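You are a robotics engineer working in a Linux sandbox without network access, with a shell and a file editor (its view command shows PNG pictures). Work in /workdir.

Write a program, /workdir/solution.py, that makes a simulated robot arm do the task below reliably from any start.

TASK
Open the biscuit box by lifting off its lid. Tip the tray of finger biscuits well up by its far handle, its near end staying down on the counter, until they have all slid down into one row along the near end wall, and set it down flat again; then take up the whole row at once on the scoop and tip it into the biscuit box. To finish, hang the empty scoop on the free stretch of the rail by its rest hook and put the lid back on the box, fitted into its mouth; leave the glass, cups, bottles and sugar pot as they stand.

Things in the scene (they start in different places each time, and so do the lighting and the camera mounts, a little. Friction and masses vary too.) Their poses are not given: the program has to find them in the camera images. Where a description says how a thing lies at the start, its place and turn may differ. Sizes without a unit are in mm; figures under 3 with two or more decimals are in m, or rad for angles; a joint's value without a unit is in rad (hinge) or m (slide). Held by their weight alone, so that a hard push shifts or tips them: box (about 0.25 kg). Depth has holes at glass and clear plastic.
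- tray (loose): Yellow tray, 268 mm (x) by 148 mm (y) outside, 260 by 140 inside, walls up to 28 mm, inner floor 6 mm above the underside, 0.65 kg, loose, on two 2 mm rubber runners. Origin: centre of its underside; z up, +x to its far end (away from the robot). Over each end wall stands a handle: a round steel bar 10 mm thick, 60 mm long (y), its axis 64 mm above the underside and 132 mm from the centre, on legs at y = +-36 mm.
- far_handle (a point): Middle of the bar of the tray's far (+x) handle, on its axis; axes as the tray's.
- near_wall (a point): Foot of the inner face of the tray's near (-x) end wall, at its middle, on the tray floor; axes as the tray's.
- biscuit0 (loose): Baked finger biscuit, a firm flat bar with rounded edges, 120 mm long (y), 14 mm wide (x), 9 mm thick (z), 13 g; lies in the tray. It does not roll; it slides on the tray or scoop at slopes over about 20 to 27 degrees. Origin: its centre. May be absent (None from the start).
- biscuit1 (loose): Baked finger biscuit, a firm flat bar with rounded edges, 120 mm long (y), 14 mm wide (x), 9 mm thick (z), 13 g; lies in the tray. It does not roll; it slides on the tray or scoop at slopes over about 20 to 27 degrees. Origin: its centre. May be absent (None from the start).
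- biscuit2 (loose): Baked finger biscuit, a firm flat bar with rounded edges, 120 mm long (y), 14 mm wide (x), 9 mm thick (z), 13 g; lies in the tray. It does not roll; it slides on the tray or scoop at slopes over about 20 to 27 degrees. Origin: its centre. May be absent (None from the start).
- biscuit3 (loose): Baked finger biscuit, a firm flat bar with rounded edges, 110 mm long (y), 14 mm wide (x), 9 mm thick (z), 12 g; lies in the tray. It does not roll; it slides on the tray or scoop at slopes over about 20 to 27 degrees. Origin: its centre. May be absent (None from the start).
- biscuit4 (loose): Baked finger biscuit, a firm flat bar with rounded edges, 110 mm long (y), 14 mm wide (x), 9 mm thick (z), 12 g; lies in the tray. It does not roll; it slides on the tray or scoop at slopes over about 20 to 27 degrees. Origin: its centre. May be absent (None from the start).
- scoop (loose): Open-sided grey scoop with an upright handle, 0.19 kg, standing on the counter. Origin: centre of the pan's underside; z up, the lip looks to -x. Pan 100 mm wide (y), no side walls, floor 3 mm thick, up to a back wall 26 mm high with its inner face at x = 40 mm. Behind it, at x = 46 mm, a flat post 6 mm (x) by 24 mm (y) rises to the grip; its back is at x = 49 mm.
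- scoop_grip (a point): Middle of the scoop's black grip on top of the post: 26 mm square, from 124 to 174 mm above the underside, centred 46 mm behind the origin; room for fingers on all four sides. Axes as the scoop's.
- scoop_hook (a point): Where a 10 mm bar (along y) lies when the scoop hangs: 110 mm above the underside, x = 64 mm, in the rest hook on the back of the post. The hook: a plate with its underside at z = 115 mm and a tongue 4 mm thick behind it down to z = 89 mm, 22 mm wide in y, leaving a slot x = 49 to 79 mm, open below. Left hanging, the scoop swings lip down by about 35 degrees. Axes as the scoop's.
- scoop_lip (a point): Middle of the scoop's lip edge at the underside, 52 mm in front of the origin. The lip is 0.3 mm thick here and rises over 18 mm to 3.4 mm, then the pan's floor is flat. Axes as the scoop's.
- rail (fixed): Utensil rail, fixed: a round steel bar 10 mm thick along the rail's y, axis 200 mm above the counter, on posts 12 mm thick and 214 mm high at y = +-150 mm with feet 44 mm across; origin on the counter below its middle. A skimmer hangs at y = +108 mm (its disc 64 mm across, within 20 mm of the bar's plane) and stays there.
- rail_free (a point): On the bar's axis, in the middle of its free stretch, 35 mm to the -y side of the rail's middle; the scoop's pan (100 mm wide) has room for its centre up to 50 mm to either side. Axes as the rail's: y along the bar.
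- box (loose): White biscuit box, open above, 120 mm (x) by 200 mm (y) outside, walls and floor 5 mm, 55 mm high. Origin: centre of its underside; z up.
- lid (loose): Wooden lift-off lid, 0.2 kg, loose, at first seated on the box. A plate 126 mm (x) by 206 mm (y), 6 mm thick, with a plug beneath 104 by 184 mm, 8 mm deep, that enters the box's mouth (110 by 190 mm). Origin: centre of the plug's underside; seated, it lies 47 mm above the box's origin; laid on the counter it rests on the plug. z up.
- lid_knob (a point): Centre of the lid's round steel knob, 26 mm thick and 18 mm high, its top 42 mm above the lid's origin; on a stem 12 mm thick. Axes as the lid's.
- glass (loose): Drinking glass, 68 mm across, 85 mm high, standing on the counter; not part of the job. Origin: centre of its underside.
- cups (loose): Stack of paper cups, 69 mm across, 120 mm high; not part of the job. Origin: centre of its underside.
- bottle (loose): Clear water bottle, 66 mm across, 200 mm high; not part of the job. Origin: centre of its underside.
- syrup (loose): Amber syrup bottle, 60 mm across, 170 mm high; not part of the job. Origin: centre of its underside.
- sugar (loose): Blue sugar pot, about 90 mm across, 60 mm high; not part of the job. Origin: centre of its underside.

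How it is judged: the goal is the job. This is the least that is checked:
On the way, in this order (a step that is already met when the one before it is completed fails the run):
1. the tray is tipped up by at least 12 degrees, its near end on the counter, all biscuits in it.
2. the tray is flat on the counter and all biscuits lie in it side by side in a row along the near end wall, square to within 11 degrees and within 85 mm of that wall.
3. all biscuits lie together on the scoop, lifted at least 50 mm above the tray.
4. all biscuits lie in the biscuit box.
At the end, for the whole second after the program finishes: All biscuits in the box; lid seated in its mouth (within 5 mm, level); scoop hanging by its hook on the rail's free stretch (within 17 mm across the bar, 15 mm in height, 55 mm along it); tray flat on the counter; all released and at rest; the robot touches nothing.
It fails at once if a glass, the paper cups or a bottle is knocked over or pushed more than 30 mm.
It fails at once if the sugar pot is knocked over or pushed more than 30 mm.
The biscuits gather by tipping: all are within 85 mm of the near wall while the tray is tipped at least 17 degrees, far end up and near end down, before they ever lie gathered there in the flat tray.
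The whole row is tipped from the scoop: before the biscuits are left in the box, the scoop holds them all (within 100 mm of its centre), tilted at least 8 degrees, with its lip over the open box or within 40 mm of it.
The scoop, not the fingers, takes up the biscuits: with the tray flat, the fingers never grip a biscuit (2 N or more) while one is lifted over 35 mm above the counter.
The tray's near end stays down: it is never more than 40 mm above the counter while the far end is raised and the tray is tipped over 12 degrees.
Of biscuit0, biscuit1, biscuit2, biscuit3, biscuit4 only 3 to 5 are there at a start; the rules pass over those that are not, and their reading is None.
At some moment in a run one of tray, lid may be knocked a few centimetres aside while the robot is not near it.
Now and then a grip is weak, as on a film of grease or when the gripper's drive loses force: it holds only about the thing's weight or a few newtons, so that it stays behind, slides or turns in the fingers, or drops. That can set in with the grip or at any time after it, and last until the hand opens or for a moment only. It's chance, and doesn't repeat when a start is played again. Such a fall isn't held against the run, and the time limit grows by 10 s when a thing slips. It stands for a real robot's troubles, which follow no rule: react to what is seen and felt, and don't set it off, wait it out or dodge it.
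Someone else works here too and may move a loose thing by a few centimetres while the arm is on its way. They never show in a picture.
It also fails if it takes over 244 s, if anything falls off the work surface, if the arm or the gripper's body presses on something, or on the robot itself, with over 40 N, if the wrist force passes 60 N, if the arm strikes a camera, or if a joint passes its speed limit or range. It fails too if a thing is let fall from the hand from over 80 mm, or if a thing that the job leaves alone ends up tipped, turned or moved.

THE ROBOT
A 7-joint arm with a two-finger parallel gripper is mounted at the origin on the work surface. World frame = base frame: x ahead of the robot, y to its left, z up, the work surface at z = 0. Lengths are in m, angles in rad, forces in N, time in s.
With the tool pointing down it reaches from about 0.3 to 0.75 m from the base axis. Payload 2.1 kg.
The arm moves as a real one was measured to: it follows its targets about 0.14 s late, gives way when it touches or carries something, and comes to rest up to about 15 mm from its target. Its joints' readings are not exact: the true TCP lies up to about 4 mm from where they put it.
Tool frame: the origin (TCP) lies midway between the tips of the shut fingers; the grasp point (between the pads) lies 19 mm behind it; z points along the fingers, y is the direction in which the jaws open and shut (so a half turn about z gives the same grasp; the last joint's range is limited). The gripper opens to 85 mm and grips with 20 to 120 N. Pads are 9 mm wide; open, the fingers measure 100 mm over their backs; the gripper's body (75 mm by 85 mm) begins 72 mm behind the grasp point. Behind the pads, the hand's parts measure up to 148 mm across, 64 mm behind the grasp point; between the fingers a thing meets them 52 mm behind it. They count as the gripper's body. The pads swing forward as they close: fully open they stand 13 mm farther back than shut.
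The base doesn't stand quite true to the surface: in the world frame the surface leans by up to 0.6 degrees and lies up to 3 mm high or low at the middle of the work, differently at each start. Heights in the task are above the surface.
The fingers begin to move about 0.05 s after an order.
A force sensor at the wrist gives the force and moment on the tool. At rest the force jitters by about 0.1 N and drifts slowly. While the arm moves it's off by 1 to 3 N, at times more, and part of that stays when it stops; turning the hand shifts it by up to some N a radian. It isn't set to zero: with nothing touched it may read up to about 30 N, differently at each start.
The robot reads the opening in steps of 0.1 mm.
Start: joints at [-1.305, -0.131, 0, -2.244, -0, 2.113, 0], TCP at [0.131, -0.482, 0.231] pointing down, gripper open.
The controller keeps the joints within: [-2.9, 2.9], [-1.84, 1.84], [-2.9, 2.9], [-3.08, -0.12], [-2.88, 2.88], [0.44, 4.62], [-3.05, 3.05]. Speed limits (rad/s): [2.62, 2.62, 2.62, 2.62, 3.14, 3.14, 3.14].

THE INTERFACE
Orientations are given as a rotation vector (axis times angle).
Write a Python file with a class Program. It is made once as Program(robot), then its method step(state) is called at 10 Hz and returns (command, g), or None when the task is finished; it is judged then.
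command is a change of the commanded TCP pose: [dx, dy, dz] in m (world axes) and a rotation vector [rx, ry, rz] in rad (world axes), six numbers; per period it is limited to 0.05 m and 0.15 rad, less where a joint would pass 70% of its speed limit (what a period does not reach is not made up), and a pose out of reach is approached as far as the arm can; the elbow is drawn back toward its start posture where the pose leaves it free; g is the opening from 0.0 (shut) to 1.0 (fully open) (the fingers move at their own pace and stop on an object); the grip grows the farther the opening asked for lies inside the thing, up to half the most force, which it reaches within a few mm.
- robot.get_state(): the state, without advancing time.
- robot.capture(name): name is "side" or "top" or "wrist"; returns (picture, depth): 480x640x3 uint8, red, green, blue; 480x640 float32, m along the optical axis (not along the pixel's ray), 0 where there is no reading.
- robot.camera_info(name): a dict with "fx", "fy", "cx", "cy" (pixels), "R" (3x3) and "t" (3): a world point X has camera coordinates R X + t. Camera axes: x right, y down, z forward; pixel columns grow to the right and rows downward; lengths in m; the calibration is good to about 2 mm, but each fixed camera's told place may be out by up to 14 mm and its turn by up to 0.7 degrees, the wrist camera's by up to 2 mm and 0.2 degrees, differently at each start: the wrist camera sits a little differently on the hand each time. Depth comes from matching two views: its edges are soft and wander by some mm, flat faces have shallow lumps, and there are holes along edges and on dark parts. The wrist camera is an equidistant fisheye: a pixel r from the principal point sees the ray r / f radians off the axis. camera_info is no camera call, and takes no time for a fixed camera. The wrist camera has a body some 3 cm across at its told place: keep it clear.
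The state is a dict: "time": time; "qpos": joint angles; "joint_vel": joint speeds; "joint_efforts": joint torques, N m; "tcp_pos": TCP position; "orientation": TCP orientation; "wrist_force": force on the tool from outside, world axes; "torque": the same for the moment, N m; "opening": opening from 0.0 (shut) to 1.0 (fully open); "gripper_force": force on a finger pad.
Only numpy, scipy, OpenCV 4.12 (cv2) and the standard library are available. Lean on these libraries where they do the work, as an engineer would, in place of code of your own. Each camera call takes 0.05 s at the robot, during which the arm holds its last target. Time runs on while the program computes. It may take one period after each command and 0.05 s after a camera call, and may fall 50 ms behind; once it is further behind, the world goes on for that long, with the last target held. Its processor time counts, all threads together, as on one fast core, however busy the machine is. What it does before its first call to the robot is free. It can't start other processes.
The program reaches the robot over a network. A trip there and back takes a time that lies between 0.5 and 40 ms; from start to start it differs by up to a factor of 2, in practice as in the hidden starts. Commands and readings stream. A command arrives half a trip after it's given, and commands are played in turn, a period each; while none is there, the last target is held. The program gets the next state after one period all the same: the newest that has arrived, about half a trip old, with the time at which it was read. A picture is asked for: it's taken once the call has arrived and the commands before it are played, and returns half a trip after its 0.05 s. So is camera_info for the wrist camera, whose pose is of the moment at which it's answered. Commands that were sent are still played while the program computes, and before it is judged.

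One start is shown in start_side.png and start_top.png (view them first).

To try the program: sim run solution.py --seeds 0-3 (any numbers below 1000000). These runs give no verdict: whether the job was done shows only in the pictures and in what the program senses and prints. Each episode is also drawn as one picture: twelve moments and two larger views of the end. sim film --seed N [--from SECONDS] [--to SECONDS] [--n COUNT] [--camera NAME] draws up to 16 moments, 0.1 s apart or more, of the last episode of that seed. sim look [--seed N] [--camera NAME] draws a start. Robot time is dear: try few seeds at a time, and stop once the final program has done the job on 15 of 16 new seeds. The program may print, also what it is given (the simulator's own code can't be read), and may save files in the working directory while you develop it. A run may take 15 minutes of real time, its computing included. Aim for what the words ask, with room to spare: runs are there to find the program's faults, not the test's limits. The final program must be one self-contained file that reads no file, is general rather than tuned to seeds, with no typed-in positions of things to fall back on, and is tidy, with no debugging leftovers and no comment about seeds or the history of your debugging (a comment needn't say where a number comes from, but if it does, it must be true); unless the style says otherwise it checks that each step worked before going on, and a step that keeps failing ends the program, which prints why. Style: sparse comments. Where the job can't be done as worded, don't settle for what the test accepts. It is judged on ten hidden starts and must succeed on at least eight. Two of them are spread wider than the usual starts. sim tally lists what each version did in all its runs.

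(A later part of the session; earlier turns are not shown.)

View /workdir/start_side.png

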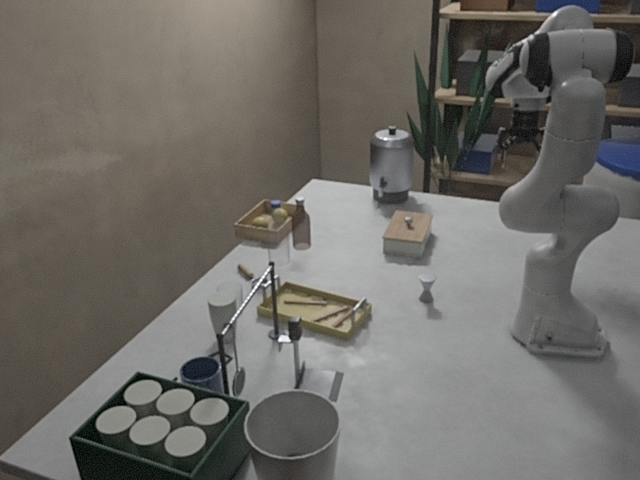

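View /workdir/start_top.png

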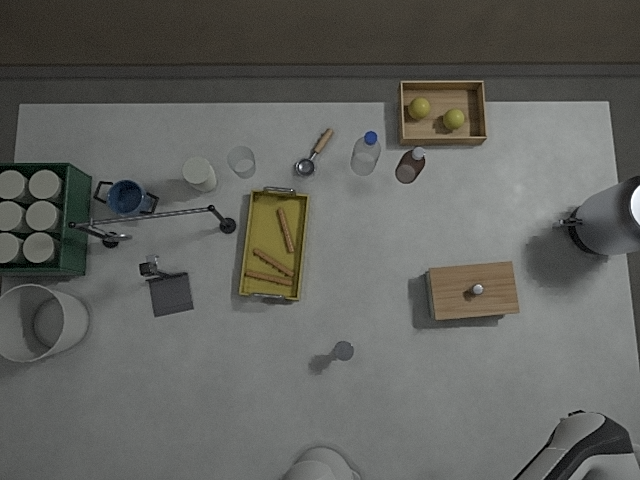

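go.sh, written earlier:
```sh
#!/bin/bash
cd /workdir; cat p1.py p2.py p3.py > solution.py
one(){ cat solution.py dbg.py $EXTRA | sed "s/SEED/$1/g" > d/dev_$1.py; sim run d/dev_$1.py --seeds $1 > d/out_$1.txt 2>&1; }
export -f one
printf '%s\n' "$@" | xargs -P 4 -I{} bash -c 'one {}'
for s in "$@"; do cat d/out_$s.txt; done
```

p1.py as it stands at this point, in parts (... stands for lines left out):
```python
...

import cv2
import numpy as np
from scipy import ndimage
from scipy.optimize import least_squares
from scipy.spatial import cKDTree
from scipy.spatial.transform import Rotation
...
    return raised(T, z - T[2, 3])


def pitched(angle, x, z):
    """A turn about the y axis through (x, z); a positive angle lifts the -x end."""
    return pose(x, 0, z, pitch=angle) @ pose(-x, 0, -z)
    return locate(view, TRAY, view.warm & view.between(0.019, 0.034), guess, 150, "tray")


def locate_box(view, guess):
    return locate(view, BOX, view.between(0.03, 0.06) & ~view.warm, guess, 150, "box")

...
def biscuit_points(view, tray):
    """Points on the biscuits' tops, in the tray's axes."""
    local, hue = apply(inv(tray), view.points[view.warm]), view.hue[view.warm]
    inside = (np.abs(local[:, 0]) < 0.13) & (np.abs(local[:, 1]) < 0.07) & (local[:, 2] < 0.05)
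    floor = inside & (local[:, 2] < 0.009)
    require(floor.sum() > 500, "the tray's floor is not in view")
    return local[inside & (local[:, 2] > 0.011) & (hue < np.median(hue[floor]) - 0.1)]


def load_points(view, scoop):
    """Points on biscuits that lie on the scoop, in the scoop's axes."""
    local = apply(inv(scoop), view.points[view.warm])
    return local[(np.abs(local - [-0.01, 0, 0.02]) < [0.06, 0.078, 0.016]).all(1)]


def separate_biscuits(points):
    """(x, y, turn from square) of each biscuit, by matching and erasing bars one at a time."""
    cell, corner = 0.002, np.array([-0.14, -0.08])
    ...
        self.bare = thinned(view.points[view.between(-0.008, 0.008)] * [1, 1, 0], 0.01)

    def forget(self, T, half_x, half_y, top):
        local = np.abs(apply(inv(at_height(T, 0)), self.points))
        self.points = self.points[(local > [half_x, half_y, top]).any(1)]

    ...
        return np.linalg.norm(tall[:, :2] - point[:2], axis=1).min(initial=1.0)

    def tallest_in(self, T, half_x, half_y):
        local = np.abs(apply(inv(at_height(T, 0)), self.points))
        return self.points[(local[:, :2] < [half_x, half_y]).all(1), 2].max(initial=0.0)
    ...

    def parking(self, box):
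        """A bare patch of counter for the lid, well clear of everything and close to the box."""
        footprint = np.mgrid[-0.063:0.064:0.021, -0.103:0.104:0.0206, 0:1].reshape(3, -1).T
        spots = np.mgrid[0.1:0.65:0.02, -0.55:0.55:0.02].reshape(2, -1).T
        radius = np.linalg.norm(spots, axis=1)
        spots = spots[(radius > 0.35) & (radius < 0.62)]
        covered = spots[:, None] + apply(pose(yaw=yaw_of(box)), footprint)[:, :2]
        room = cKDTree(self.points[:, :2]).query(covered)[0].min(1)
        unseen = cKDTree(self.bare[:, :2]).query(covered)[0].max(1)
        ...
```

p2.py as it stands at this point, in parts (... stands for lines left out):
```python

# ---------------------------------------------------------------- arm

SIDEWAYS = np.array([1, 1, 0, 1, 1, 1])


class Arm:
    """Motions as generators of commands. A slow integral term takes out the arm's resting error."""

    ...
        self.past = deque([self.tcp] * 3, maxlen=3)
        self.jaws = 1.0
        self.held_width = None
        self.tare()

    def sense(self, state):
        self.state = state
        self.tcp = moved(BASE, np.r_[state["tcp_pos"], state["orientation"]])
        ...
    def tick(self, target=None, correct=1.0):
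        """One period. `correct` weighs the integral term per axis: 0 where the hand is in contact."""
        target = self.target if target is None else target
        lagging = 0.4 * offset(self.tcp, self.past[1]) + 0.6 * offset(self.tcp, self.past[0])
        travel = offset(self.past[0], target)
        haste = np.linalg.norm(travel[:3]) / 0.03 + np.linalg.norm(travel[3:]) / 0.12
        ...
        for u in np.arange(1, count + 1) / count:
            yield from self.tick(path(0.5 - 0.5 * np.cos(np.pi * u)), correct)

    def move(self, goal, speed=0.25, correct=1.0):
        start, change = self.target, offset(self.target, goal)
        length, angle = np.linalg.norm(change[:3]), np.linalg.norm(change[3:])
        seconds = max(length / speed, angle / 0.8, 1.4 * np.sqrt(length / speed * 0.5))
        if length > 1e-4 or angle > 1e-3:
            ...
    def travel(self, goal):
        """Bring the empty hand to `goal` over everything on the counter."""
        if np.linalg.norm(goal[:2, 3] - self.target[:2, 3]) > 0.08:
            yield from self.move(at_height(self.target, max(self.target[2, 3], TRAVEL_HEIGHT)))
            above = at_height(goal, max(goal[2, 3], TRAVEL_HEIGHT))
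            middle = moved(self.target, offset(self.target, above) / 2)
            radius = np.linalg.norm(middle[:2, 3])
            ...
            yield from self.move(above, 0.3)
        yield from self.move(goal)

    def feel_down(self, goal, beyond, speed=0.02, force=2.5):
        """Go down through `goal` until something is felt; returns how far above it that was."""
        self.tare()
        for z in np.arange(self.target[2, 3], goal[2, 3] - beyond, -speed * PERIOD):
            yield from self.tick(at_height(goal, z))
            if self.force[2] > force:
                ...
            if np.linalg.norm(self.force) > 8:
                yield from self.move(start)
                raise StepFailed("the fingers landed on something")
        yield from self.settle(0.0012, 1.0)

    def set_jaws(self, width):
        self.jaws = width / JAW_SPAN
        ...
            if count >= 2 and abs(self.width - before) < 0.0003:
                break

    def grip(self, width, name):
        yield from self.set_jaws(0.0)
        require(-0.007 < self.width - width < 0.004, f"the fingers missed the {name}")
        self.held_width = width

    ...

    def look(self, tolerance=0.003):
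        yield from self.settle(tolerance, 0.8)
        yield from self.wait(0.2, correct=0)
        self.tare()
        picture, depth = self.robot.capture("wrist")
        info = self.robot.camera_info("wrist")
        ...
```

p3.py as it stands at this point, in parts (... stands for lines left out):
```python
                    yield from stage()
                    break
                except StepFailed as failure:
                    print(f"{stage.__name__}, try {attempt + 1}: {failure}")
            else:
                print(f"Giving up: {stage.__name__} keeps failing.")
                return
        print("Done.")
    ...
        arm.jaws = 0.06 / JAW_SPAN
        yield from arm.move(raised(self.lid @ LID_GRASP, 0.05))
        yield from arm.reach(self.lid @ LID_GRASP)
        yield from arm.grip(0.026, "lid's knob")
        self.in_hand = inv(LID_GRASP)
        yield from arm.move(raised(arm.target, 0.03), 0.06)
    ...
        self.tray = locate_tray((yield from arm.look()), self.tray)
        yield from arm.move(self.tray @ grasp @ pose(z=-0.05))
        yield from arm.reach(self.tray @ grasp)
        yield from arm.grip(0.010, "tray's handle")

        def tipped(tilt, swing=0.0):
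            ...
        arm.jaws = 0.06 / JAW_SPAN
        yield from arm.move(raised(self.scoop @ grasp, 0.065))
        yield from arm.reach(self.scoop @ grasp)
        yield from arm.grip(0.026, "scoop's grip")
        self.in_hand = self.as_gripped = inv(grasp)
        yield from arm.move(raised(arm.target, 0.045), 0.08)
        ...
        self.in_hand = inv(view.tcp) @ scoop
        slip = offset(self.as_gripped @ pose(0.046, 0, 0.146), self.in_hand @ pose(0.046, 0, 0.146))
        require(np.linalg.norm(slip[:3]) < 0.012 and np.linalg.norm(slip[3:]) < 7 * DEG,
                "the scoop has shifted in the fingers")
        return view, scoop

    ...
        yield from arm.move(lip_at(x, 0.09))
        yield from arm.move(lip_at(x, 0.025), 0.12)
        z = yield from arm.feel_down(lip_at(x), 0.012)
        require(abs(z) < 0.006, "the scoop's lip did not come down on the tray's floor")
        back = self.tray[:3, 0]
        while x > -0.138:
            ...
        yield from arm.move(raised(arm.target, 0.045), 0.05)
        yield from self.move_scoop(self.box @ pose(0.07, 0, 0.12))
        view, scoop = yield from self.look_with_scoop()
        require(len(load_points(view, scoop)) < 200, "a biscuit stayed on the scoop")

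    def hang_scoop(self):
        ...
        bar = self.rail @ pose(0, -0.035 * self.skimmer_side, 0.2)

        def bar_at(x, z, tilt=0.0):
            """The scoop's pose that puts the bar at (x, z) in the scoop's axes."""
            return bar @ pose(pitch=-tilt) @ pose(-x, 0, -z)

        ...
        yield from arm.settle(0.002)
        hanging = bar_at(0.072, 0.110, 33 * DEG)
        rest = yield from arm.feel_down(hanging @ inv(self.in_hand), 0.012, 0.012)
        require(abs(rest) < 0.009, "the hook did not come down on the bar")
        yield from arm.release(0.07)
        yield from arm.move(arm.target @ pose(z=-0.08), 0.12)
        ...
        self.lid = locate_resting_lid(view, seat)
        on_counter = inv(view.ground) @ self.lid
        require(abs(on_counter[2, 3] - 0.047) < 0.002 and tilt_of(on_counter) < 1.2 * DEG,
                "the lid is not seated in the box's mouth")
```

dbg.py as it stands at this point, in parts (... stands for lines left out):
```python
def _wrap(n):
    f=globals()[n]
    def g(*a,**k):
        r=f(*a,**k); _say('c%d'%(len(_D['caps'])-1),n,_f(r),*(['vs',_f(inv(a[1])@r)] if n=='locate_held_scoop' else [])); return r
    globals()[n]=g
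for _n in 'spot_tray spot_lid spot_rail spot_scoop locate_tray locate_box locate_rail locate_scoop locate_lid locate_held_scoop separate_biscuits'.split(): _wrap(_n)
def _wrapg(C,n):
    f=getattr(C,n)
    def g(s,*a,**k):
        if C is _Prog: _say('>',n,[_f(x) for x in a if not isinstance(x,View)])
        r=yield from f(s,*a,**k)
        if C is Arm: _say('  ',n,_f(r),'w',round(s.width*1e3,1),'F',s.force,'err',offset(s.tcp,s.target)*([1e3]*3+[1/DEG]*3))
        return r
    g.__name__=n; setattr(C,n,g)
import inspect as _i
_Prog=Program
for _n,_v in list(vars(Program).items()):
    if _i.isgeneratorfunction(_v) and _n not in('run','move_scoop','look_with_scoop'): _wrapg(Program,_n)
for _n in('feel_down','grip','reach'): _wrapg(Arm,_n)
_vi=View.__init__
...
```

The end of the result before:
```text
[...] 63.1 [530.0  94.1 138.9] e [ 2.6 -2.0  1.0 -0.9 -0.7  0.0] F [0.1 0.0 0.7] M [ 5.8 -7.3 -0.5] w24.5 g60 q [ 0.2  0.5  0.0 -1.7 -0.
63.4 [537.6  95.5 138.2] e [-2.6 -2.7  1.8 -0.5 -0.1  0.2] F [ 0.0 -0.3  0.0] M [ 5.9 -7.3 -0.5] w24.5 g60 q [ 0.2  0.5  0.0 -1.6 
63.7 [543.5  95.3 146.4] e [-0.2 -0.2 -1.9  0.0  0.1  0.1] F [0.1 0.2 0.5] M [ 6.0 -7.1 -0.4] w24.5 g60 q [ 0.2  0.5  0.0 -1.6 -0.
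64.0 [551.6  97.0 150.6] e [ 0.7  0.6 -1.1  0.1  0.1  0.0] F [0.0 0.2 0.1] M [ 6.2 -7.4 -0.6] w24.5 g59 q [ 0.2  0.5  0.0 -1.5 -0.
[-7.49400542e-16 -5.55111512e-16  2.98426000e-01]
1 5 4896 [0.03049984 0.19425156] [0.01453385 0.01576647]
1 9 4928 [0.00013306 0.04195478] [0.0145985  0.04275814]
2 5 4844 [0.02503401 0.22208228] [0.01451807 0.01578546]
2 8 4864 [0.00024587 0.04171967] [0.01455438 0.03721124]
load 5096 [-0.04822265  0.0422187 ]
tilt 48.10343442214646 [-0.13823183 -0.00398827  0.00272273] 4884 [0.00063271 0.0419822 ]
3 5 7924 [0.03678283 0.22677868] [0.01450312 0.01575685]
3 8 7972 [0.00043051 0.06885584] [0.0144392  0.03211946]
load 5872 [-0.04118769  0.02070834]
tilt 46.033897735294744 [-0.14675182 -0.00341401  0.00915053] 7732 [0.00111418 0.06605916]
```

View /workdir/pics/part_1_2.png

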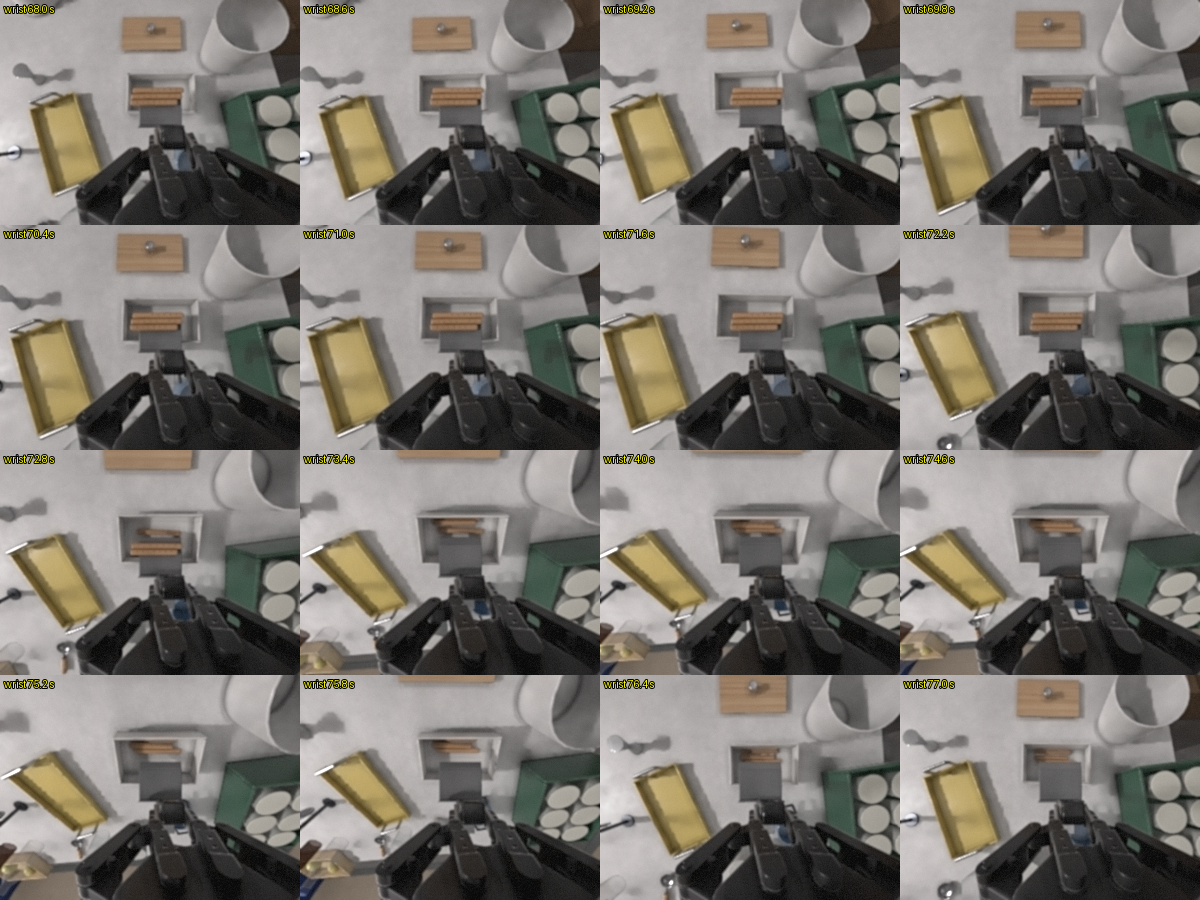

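```bash
cd /workdir; python3 - <<'E'
s=open('p1.py').read()
s=s.replace('''def pitched(''','''def footprint(T):
    return pose(T[0, 3], T[1, 3], yaw=yaw_of(T))


def pitched(''')
s=s.replace("        footprint = np.mgrid","        plate = np.mgrid").replace("yaw_of(box)), footprint)","yaw_of(box)), plate)")
s=s.replace("apply(inv(at_height(T, 0)), self.points)","apply(inv(footprint(T)), self.points)")
s=s.replace("(local[:, 2] < 0.05)\n","(local[:, 2] < 0.03)\n")
s=s.replace('''def load_points(''','''def biscuits_shown(points):
    """How many biscuits' worth of area the points cover, seen from above."""
    return len(thinned(points * [1, 1, 0], 0.002)) * 0.002 ** 2 / (0.014 * 0.115)


def row_end(points):
    """How far the biscuits reach from the near wall."""
    require(biscuits_shown(points) > 0.5, "no biscuits are in view in the tray")
    return 0.13 + np.sort(thinned(points * [1, 1, 0], 0.002)[:, 0])[-8]


def load_points(''')
s=s.replace('''def separate_biscuits(''','''def biscuits_in_box(view, box):
    """How many biscuits' worth of volume is seen in the box, and how high it is heaped."""
    local = apply(inv(box), view.points[view.warm])
    local = local[(np.abs(local - [0, 0, 0.04]) < [0.055, 0.095, 0.032]).all(1)]
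    require(len(local) > 100, "no biscuits are in view in the box")
    tops = local[np.unique(np.floor(local[:, :2] / 0.002), axis=0, return_index=True)[1], 2]
    return (tops - 0.005).sum() * 0.002 ** 2 / (0.014 * 0.115 * 0.009), np.percentile(tops, 97)


def strays(view):
    """Biscuits that lie on the counter."""
    low = view.warm & view.between(0.004, 0.013) & ~grown(view.between(0.018, 0.3) & view.warm, 9)
    sizes = [rectangle(view.points[blob])[2:] for blob in blobs(low, 300)]
    return sum(0.095 < length < 0.135 and width < 0.05 for length, width in sizes)


def separate_biscuits(''')
s=s.replace("from scipy import ndimage\n","")
open('p1.py','w').write(s)

s=open('p2.py').read()
s=s.replace('''class Arm:''','''def posture(tcp):
    """Estimated shoulder-to-wrist distance, and how far the wrist is bent from straight."""
    upper, fore, crank = 0.3266, 0.3928, 12.1 * DEG
    axis = tcp[:3, 2]
    last_joint = tcp[:3, 3] - 0.298 * axis - [0, 0, 0.333]
    forearm = outward = np.r_[last_joint[:2], 0] / np.linalg.norm(last_joint[:2])
    for _ in range(2):
        across = forearm - axis * (forearm @ axis)
        wrist = last_joint - 0.088 * across / np.linalg.norm(across)
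        stretch = np.linalg.norm(wrist)
        fold = np.arccos(min(1.0, (stretch ** 2 + fore ** 2 - upper ** 2) / (2 * stretch * fore)))
        slope = np.arcsin(wrist[2] / stretch) - fold - crank
        forearm = outward * np.cos(slope) + [0, 0, np.sin(slope)]
    if axis[2] > forearm[2]:
        return stretch, np.arcsin(abs(np.cross(outward, axis)[2]))
    return stretch, np.arccos(forearm @ axis)


def ease(tcp):
    """Positive where the arm is neither at full stretch nor straight at the wrist; more is better."""
    stretch, bend = posture(tcp)
    return min((FULL_STRETCH - stretch) / 0.04, (bend - 5 * DEG) / (18 * DEG))


def viewpoint(subject, distance):
    """A hand pose above `subject`, leaning toward the robot if straight above is too far."""
    towards = pose(*subject[:3, 3], yaw=np.arctan2(subject[1, 3], subject[0, 3]))
    for lean in np.arange(0, 31, 5) * DEG:
        T = towards @ pose(pitch=-lean) @ inv(towards) @ raised(subject, distance) @ DOWN
        if posture(T)[0] < FULL_STRETCH - 0.03:
            break
    return T


class Arm:''')
s=s.replace("SIDEWAYS = ","FULL_STRETCH = 0.715\nSIDEWAYS = ")
s=s.replace('''        lagging = 0.4''','''        require(posture(target)[0] < max(FULL_STRETCH, posture(self.target)[0] + 1e-6),
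                "it is out of the arm's reach")
        lagging = 0.4''')
a=s.index("    def feel_down"); b=s.index("    def reach")
s=s[:a]+'''    def feel_down(self, goal, beyond, speed=0.02, force=2.0, gate=None):
        """Go down through `goal` until something is felt; returns how far above it that was.

        At `gate` above the goal the descent waits until the hand is in line.
        """
        self.tare()
        z, patience = self.target[2, 3], 25
        while self.force[2] < force and self.tcp[2, 3] > goal[2, 3] - beyond:
            error = offset(self.tcp, goal)
            if gate and patience and 0 < -error[2] - gate < 0.008 and np.hypot(*error[:2]) > 0.001:
                patience -= 1
            else:
                z -= speed * PERIOD
            yield from self.tick(at_height(goal, z), SIDEWAYS)
        yield from self.wait(0.2, SIDEWAYS)
        self.aim_at(at_height(goal, self.tcp[2, 3]))
        return self.tcp[2, 3] - goal[2, 3]

    def press(self, target, force):
        """One period toward `target`, with the height left to keep up a downward `force`."""
        z = self.target[2, 3] + np.clip(0.00025 * (self.force[2] - force), -0.001, 0.001)
        yield from self.tick(at_height(target, z), SIDEWAYS)

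'''+s[b:]
s=s.replace('''    def grip(self, width, name):
        yield from self.set_jaws(0.0)
''','''    def grip(self, width, name, force=None):
        """Close on a thing `width` thick, as hard as the hand can or only until `force`."""
        yield from self.set_jaws(width if force else 0.0)
        while self.jaws > 0 and self.state["gripper_force"] < force:
            self.jaws = max(0.0, self.jaws - 0.0005 / JAW_SPAN)
            yield from self.wait(0.2, correct=0)
''')
s=s.replace('''        yield from self.wait(0.2, correct=0)
        self.tare()
        picture''','''        yield from self.wait(0.2, correct=0)
        picture''')
s=s.replace('''        self.tare()
        start, change = self.target, offset(self.target, goal)
        count = int''','''        self.tare()
        start, change = self.target, offset(self.target, goal)
        count = int''')
s=s.replace("        yield from self.settle(0.0012, 1.0)\n","        yield from self.settle(0.0012, 1.5)\n")
s=s.replace('''    def move(self, goal, speed=0.25, correct=1.0):
''','''    def move(self, goal, speed=0.25, correct=1.0):
        require(posture(goal)[0] < FULL_STRETCH, "it is out of the arm's reach")
''')
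s=s.replace('''        require(posture(target)[0] < max(FULL_STRETCH, posture(self.target)[0] + 1e-6),
                "it is out of the arm's reach")
''','')
s=s.replace('''            yield from self.move(at_height(self.target, max(self.target[2, 3], TRAVEL_HEIGHT)))
''','''            self.tare()
            yield from self.move(at_height(self.target, max(self.target[2, 3], TRAVEL_HEIGHT)))
''')
open('p2.py','w').write(s)
E
cat > p3.py <<'E'


# ---------------------------------------------------------------- the job

CAMERA_IN_HAND = np.array([-0.07, 0.025, -0.172])
LID_GRASP = pose(z=0.019) @ DOWN
GRIP_MIDDLE = pose(0.046, 0, 0.146)
FROM_LIP = pose(0.052)
TRAY_TILTS = np.array([46, 53, 58]) * DEG
HANG_TILT = 33 * DEG
TRIES = 4


def handle_grasp(side, lean=0.0):
    return pose(0.132, 0, 0.064, pitch=lean) @ pose(z=-0.017, yaw=side * np.pi / 2) @ DOWN


def scoop_grasp(lean):
    return GRIP_MIDDLE @ pose(pitch=lean) @ pose(z=-0.019) @ DOWN


def pouring(box, u):
    """The scoop from level above the box (u = 0) to tipped with its lip inside (u = 1)."""
    return box @ pose(-0.008 + 0.008 * u, 0, 0.078 - 0.048 * u ** 1.5, pitch=(4 - 42 * u) * DEG) @ FROM_LIP


def hooking(bar, x, z, tilt):
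    """The scoop's pose that puts the bar at (x, z) in the scoop's axes."""
    return bar @ pose(pitch=-tilt) @ pose(-x, 0, -z)


class Program:
    def __init__(self, robot):
        self.robot = robot
        self.arm = Arm(robot)
        self.carried = None
        self.in_hand = None
        self.count = 0
        self.loaded = False
        self.job = self.run()

    def step(self, state):
        self.arm.sense(state)
        return next(self.job, None)

    def run(self):
        for stage in (self.survey, self.open_box, self.gather, self.find_rail, self.transfer,
                      self.hang_scoop, self.close_box):
            for attempt in range(TRIES):
                try:
                    if attempt:
                        yield from self.recover()
                    yield from stage()
                    break
                except StepFailed as failure:
                    print(f"{stage.__name__}, try {attempt + 1}: {failure}")
            else:
                print(f"Giving up: {stage.__name__} keeps failing.")
                return
        print("The biscuits are in the closed box and the scoop hangs on the rail.")

    def recover(self):
        """Get the hand empty and clear, noting where the thing it held has ended up."""
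        arm = self.arm
        if arm.held_width and self.carried == "scoop":
            yield from self.put_scoop_down()
        elif arm.held_width and self.carried == "tray":
            yield from self.lower_tray()
        elif arm.held_width:
            yield from arm.move(raised(arm.target, 0.02), 0.06)
            yield from self.park_lid()
        elif self.carried == "scoop":
            self.scoop = footprint(arm.tcp @ self.in_hand)
        elif self.carried == "lid":
            self.lid = footprint(arm.tcp @ self.in_hand)
        yield from self.let_go(0.06, 0.07)
        yield from arm.wait(0.5)

    def let_go(self, opening, retreat):
        self.carried = None
        yield from self.arm.release(opening)
        yield from self.arm.move(self.arm.target @ pose(z=-retreat), 0.15)

    def survey(self):
        yield from self.arm.wait(0.1)
        view = View(*self.robot.capture("top"), self.robot.camera_info("top"))
        self.tray, self.rail = spot_tray(view), spot_rail(view)
        self.scoop = self.scoop_home = spot_scoop(view)
        self.box = self.lid = spot_lid(view)
        self.obstacles = Obstacles(view)
        self.parking = self.obstacles.parking(self.box)
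        self.obstacles.forget(self.scoop @ pose(0.015), 0.085, 0.065, 0.19)
        self.obstacles.forget(self.box, 0.08, 0.12, 0.10)
        self.obstacles.add(self.box, BOX, 0.055)

    def place(self, goal, speed=0.2):
        """Move the thing in the hand straight to `goal`."""
        yield from self.arm.move(goal @ inv(self.in_hand), speed)

    def carry(self, goal, radius, speed=0.2):
        """Take the thing in the hand to `goal`, no higher than the way needs."""
        start = self.arm.target @ self.in_hand
        height, corners = self.obstacles.route(start[:2, 3], goal[:2, 3], radius, goal[2, 3])
        for corner, heading in zip(corners, (start, start, goal, goal)):
            T = heading.copy()
            T[:3, 3] = *corner, height
            yield from self.place(T, speed)
        yield from self.place(goal, speed)

    # ------------------------------------------------------------ lid

    def pick_lid(self):
        arm = self.arm
        arm.jaws = 1.0
        yield from arm.travel(viewpoint(footprint(self.lid), TRAVEL_HEIGHT))
        self.lid = locate_resting_lid((yield from arm.look()), self.lid)
        yield from arm.move(raised(self.lid @ LID_GRASP, 0.07))
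        self.lid = locate_resting_lid((yield from arm.look()), self.lid)
        arm.jaws = 0.06 / JAW_SPAN
        yield from arm.move(raised(self.lid @ LID_GRASP, 0.05))
        yield from arm.reach(self.lid @ LID_GRASP)
        yield from arm.grip(0.026, "lid's knob")
        self.carried, self.in_hand = "lid", inv(LID_GRASP)
        yield from arm.move(raised(arm.target, 0.03), 0.06)

    def look_with_lid(self):
        view = yield from self.arm.look()
        expected = view.tcp @ self.in_hand
        region = np.abs((view.points - expected[:3, 3]) @ expected[:3, 2] - 0.008) < 0.03
        self.in_hand = inv(view.tcp) @ locate_lid(view, expected, region)
        return view

    def park_lid(self):
        yield from self.carry(raised(self.parking, 0.085), 0.135)
        yield from self.place(raised(self.parking, 0.035))
        yield from self.arm.feel_down(self.parking @ inv(self.in_hand), 0.03, 0.03)
        self.lid = self.parking

    def open_box(self):
        yield from self.pick_lid()
        yield from self.park_lid()
        yield from self.let_go(0.07, 0.14)
        view = yield from self.arm.look()
        self.lid = locate_resting_lid(view, self.lid)
        require((inv(view.ground) @ self.lid)[2, 3] < 0.01, "the lid does not lie on the counter")

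    def wiggle_in(self, goal):
        """Slide the lid over the rim in a widening spiral until its plug drops in."""
        arm = self.arm
        for angle in np.arange(0, 7 * np.pi, 0.35):
            radius = min(0.006, 0.002 + 0.0003 * angle)
            yield from arm.press(pose(radius * np.cos(angle), radius * np.sin(angle)) @ goal, 2.5)
            if arm.tcp[2, 3] < goal[2, 3] + 0.0015:
                break
        arm.aim_at(arm.tcp)

    def close_box(self):
        arm = self.arm
        yield from self.pick_lid()
        lookout = footprint(self.box) @ pose(0.05)
        height = max(0.10, self.obstacles.tallest_in(lookout, 0.085, 0.125) + 0.035)
        yield from self.carry(raised(lookout, height), 0.135)
        self.box = locate_box((yield from self.look_with_lid()), self.box)
        seat = self.box @ pose(z=0.047)
        yield from self.place(at_height(seat, height), 0.1)
        yield from self.place(raised(seat, 0.04))
        goal = seat @ inv(self.in_hand)
        if (yield from arm.feel_down(goal, 0.008, 0.015, gate=0.008)) > 0.002:
            yield from self.wiggle_in(goal)
        self.lid = seat
        yield from self.let_go(0.07, 0.10)
        view = yield from arm.look()
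        self.lid = locate_resting_lid(view, seat)
        above_counter = inv(view.ground) @ self.lid
        require(abs(above_counter[2, 3] - 0.047) < 0.002 and tilt_of(above_counter) < 1.2 * DEG,
                "the lid is not seated in the box's mouth")

    # ------------------------------------------------------------ tray

    def inspect_tray(self):
        arm = self.arm
        arm.jaws = 1.0
        above = footprint(self.tray) @ pose(yaw=self.side * np.pi / 2) @ pose(0.045)
        yield from arm.travel(viewpoint(above, TRAVEL_HEIGHT))
        view = yield from arm.look()
        self.tray = locate_tray(view, self.tray)
        local = apply(inv(self.tray), view.points[view.between(0.02, 0.2)])
        ahead = -local[(local[:, 0] < -0.155) & (np.abs(local[:, 1]) < 0.06), 0] - 0.134
        self.room_ahead = np.percentile(ahead, 3) if len(ahead) > 100 else 1.0
        return biscuit_points(view, self.tray)

    def in_a_row(self, points):
        return (row_end(points) < 0.014 * self.count + 0.008
                and biscuits_shown(points) > self.count - 0.6)

    def tipped_tray(self, tilt):
        """The tray on its near edge, drawn back if its near handle would swing into something."""
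        drawn_back = np.clip(0.062 * np.sin(tilt) + 0.012 - self.room_ahead, 0, 0.04)
        sunk = 0.002 * min(1.0, tilt / (10 * DEG))
        return self.tray @ pose(drawn_back, 0, -sunk) @ pitched(-tilt, -0.134, 0.002)

    def tip_to(self, goal, seconds):
        """The bar rolls between the pads at first, so the hand turns less than the tray."""
        start = self.tilt

        def path(u):
            self.tilt = start + u * (goal - start)
            lean = 25 * DEG * np.sin(np.pi / 2 * min(1.0, self.tilt / (39 * DEG)))
            return self.tipped_tray(self.tilt) @ handle_grasp(self.side, lean)

        yield from self.arm.follow(path, seconds)

    def lower_tray(self):
        yield from self.tip_to(3 * DEG, 3.0)
        yield from self.arm.feel_down(self.tray @ handle_grasp(self.side), 0.001, force=5.0)

    def tip_tray(self):
        arm, grasp = self.arm, handle_grasp(self.side)
        arm.jaws = 0.045 / JAW_SPAN
        yield from arm.move(raised(self.tray @ grasp, 0.07))
        self.tray = locate_tray((yield from arm.look()), self.tray)
        yield from arm.move(raised(self.tray @ grasp, 0.05))
        yield from arm.reach(self.tray @ grasp)
        yield from arm.grip(0.010, "tray's handle", force=24.0)
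        self.carried, self.tilt = "tray", 0.0
        for tilt in TRAY_TILTS:
            yield from self.tip_to(tilt, 1.0 if self.tilt else 2.8)
            view = yield from arm.look()
            tray = locate_tipped_tray(view, self.tipped_tray(tilt))
            if self.in_a_row(biscuit_points(view, tray)):
                break
        yield from self.lower_tray()
        yield from self.let_go(0.04, 0.07)

    def gather(self):
        self.side = max((-1, 1), key=lambda side: self.obstacles.gap(
            apply(self.tray @ handle_grasp(side), CAMERA_IN_HAND), 0.16))
        points = yield from self.inspect_tray()
        self.count = self.count or round(biscuits_shown(points))
        separate_biscuits(points)
        yield from self.tip_tray()
        points = yield from self.inspect_tray()
        require(self.in_a_row(points), "the biscuits do not lie in one row at the near wall")

    # ------------------------------------------------------------ scoop

    def find_rail(self):
        yield from self.arm.travel(viewpoint(self.rail @ pose(0, -0.02, 0.2), 0.13))
        self.rail, skimmer_side = locate_rail((yield from self.arm.look()), self.rail)
        self.bar = self.rail @ pose(0, -0.035 * skimmer_side, 0.2)

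    def best_lean(self):
        """The hand's backward lean on the grip that suits the arm all through the scoop's work."""
        x, y, _ = apply(inv(self.rail) @ self.scoop, GRIP_MIDDLE[:3, 3])
        most = 18 * DEG if abs(y) > 0.23 else np.clip((abs(x) - 0.055) / 0.072, 0, 18 * DEG)
        work = [self.tray @ pose(0.02, 0, 0.125, pitch=6 * DEG), self.box @ pose(0.02, 0, 0.125, pitch=5 * DEG),
                pouring(self.box, 0), pouring(self.box, 1),
                hooking(self.bar, 0.064, 0.072, 20 * DEG), hooking(self.bar, 0.072, 0.11, HANG_TILT)]
        return max(np.linspace(-6 * DEG, most, 9),
                   key=lambda lean: min(ease(T @ scoop_grasp(lean)) for T in work))

    def pick_scoop(self):
        arm = self.arm
        arm.jaws = 1.0
        yield from arm.travel(viewpoint(footprint(self.scoop) @ pose(0.046), 0.30))
        self.scoop = locate_scoop((yield from arm.look()), self.scoop)
        self.lean = self.best_lean()
        grasp = scoop_grasp(self.lean)
        yield from arm.move(raised(self.scoop @ grasp, 0.085))
        self.scoop = locate_scoop((yield from arm.look()), self.scoop)
        arm.jaws = 0.06 / JAW_SPAN
        yield from arm.move(raised(self.scoop @ grasp, 0.065))
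        yield from arm.reach(self.scoop @ grasp)
        yield from arm.grip(0.026, "scoop's grip")
        self.carried, self.in_hand = "scoop", inv(grasp)
        yield from arm.move(raised(arm.target, 0.045), 0.08)
        yield from self.look_with_scoop()

    def look_with_scoop(self):
        """A picture, the scoop's pose in the hand from it, and the biscuits on the scoop."""
        view = yield from self.arm.look()
        scoop = locate_held_scoop(view, view.tcp @ self.in_hand)
        self.in_hand = inv(view.tcp) @ scoop
        load = biscuits_shown(load_points(view, scoop))
        self.loaded = load > 0.4
        slip = offset(inv(scoop_grasp(self.lean)) @ GRIP_MIDDLE, self.in_hand @ GRIP_MIDDLE)
        require(np.linalg.norm(slip[:3]) < 0.012 and np.linalg.norm(slip[3:]) < 8 * DEG,
                "the scoop has shifted in the fingers")
        return view, load

    def put_scoop_down(self):
        """Stand the scoop where it can be gripped anew: in the tray if it holds biscuits."""
        self.scoop = self.tray @ pose(0.01, 0, 0.006) if self.loaded else self.scoop_home
        yield from self.carry(raised(self.scoop, 0.11), 0.11)
        yield from self.place(raised(self.scoop, 0.04), 0.1)
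        yield from self.arm.feel_down(self.scoop @ inv(self.in_hand), 0.02, force=3.0)

    def scoop_up(self, start):
        """Slide the lip along the tray's floor from `start` to the near wall, tip it back, lift."""
        arm, grasp = self.arm, inv(self.in_hand)

        def lip_at(x, z=0.0, pitch=-3 * DEG):
            return self.tray @ pose(x, 0, 0.006 + z, pitch=pitch) @ FROM_LIP @ grasp

        def lip():
            return apply(inv(self.tray) @ arm.tcp @ self.in_hand, [-0.052, 0, -0.006])

        yield from arm.move(lip_at(start, 0.09))
        yield from arm.move(lip_at(start, 0.03), 0.12)
        height = yield from arm.feel_down(lip_at(start), 0.012)
        require(abs(height) < 0.007, "the scoop's lip did not come down on the tray's floor")
        x, drags = start, []
        while x > -0.142:
            x -= 0.004 if x > -0.112 else 0.0015
            yield from arm.press(lip_at(x), 3.0)
            drags.append(arm.force @ self.tray[:3, 0])
            if drags[-1] - np.median(drags) > (2.0 if lip()[0] < -0.126 else 8.0):
                break
        x, _, z = lip()
        arm.aim_at(lip_at(x, z))
        yield from arm.follow(lambda u: lip_at(x + 0.008 * u, z + 0.022 * u, (-3 + 11 * u) * DEG), 1.8)
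        yield from arm.move(lip_at(x + 0.03, z + 0.03, 8 * DEG), 0.05)
        yield from arm.move(lip_at(x + 0.04, 0.135, 6 * DEG), 0.12)

    def load_scoop(self):
        for _ in range(TRIES):
            yield from self.carry(self.tray @ pose(0.08 * self.lean - 0.005, 0, 0.125), 0.11)
            view, load = yield from self.look_with_scoop()
            self.tray = locate_tray(view, self.tray)
            points = biscuit_points(view, self.tray)
            if self.loaded and biscuits_shown(points) < 0.3:
                return
            reach = max(row_end(points), 0.014 * (self.count - round(load)))
            yield from self.scoop_up(reach - 0.13 + 0.022)
        raise StepFailed("biscuits stay behind in the tray")

    def pour(self):
        arm = self.arm
        yield from self.carry(footprint(self.box) @ pose(0.02, 0, 0.125, pitch=5 * DEG), 0.11, 0.15)
        view, _ = yield from self.look_with_scoop()
        self.box = locate_box(view, self.box)
        yield from self.place(pouring(self.box, 0), 0.1)
        yield from arm.settle(0.003)
        require(np.linalg.norm(offset(arm.tcp, arm.target)[:3]) < 0.008, "the scoop is not over the box")
        yield from arm.follow(lambda u: pouring(self.box, u) @ inv(self.in_hand), 3.5)
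        yield from arm.wait(0.5)
        yield from arm.move(raised(arm.target, 0.045), 0.05)
        yield from self.place(self.box @ pose(0.02, 0, 0.11), 0.1)
        aside = 0.15 * np.sign(apply(inv(self.box), self.tray[:3, 3])[1])
        yield from self.carry(self.box @ pose(0, aside, 0.11), 0.11)
        view, _ = yield from self.look_with_scoop()
        require(not self.loaded, "a biscuit stayed on the scoop")
        require(not strays(view), "a biscuit fell beside the box")
        self.box = locate_box(view, self.box)
        amount, heap = biscuits_in_box(view, self.box)

    def transfer(self):
        yield from self.pick_scoop()
        yield from self.load_scoop()
        yield from self.pour()

    def hang_scoop(self):
        arm = self.arm
        if not self.carried:
            yield from self.pick_scoop()
        yield from self.carry(hooking(self.bar, 0.14, 0.075, 0), 0.11)
        yield from self.place(hooking(self.bar, 0.125, 0.071, 20 * DEG))
        yield from self.look_with_scoop()
        yield from self.place(hooking(self.bar, 0.064, 0.071, 20 * DEG), 0.08)
        yield from arm.settle(0.002)
        yield from self.place(hooking(self.bar, 0.064, 0.097, 20 * DEG), 0.04)
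        yield from self.place(hooking(self.bar, 0.064, 0.097, HANG_TILT))
        yield from arm.settle(0.002)
        hanging = hooking(self.bar, 0.072, 0.110, HANG_TILT)
        height = yield from arm.feel_down(hanging @ inv(self.in_hand), 0.012, 0.012)
        require(abs(height) < 0.009, "the hook did not come down on the bar")
        yield from self.let_go(0.07, 0.08)
        self.scoop = footprint(hanging)
        scoop = locate_held_scoop((yield from arm.look()), hanging)
        x, y, z = apply(inv(self.bar) @ scoop, [0.064, 0, 0.11])
        require(abs(x) < 0.017 and abs(y) < 0.05 and abs(z) < 0.015, "the scoop does not hang on the bar")
E
python3 - <<'E'
s=open('/workdir/p1.py').read()
s=s.replace('''def locate_box(''','''def locate_tipped_tray(view, expected):
    points = thinned(view.points[view.warm & view.near(expected, 0.2)])
    starts = [expected @ pitched(angle, 0.132, 0.064) for angle in np.arange(-6, 13) * DEG]
    tray = TRAY.refine(points, TRAY.search(points, starts), range(6))
    require(TRAY.support(points, tray) > 1500, "the tray has not come up with the hand")
    return tray


def locate_box(''')
open('/workdir/p1.py','w').write(s)
s=open('/workdir/dbg.py').read()
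s=s.replace("separate_biscuits'","separate_biscuits locate_tipped_tray biscuits_shown row_end biscuits_in_box'").replace("n=='locate_held_scoop'","n in('locate_held_scoop','locate_tipped_tray')").replace("'move_scoop',","'place','let_go','look_with_lid',")
s=s.replace("'w',round(s.width*1e3,1)","'w',round(s.width*1e3,1),round(s.state['gripper_force'])")
s=s.replace("_vi=View","_bl=Program.best_lean\ndef _b2(s):\n    r=_bl(s); _say('lean',r/DEG); return r\nProgram.best_lean=_b2\n_vi=View")
open('/workdir/dbg.py','w').write(s)
E
time ./go.sh 1 3 5 8
```

```text
seed 1: ran (140.71 s, 3.85 s of it while the program computed)
  peaks (forces smoothed over 0.04 s; joint_speed as a share of its limit): {'wrist_N': 6.16, 'joint_speed': 0.68}; upsets: ['lid knocked at 35.9 s']
  printed:
    77.2 transfer, try 1: a biscuit fell beside the box
    97.8 transfer, try 2: no biscuits are in view in the tray
    118.5 transfer, try 3: no biscuits are in view in the tray
    139.1 transfer, try 4: no biscuits are in view in the tray
    139.1 Giving up: transfer keeps failing.
seed 1 drawn, picture: /workdir/pics/film_8_1.png
1 run
seed 3: ran (85.23 s, 3.01 s of it while the program computed)
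  peaks (forces smoothed over 0.04 s; joint_speed as a share of its limit): {'wrist_N': 6.9, 'joint_speed': 0.39}; upsets: ['lid knocked at 29.9 s']
  printed:
    28.4 gather, try 1: no biscuits are in view in the tray
    46.9 gather, try 2: no biscuits are in view in the tray
    65.4 gather, try 3: no biscuits are in view in the tray
    83.7 gather, try 4: no biscuits are in view in the tray
    83.7 Giving up: gather keeps failing.
seed 3 drawn, picture: /workdir/pics/film_7_3.png
1 run
seed 5: ran (141.47 s, 3.92 s of it while the program computed)
  peaks (forces smoothed over 0.04 s; joint_speed as a share of its limit): {'wrist_N': 9.24, 'joint_speed': 0.62}; upsets: ['lid knocked at 50.3 s']
  printed:
    76.5 transfer, try 1: a biscuit fell beside the box
    97.4 transfer, try 2: no biscuits are in view in the tray
    118.8 transfer, try 3: no biscuits are in view in the tray
    139.9 transfer, try 4: no biscuits are in view in the tray
    139.9 Giving up: transfer keeps failing.
seed 5 drawn, picture: /workdir/pics/film_10_5.png
1 run
seed 8: ran (83.18 s, 2.93 s of it while the program computed)
  peaks (forces smoothed over 0.04 s; joint_speed as a share of its limit): {'wrist_N': 8.18, 'joint_speed': 0.39}; upsets: ['lid knocked at 14.4 s']
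  printed:
    27.2 gather, try 1: no biscuits are in view in the tray
    45.0 gather, try 2: no biscuits are in view in the tray
    63.3 gather, try 3: no biscuits are in view in the tray
    81.7 gather, try 4: no biscuits are in view in the tray
    81.7 Giving up: gather keeps failing.
seed 8 drawn, picture: /workdir/pics/film_9_8.png
1 run

real	3m39.864s
user	0m0.155s
sys	0m0.054s
```

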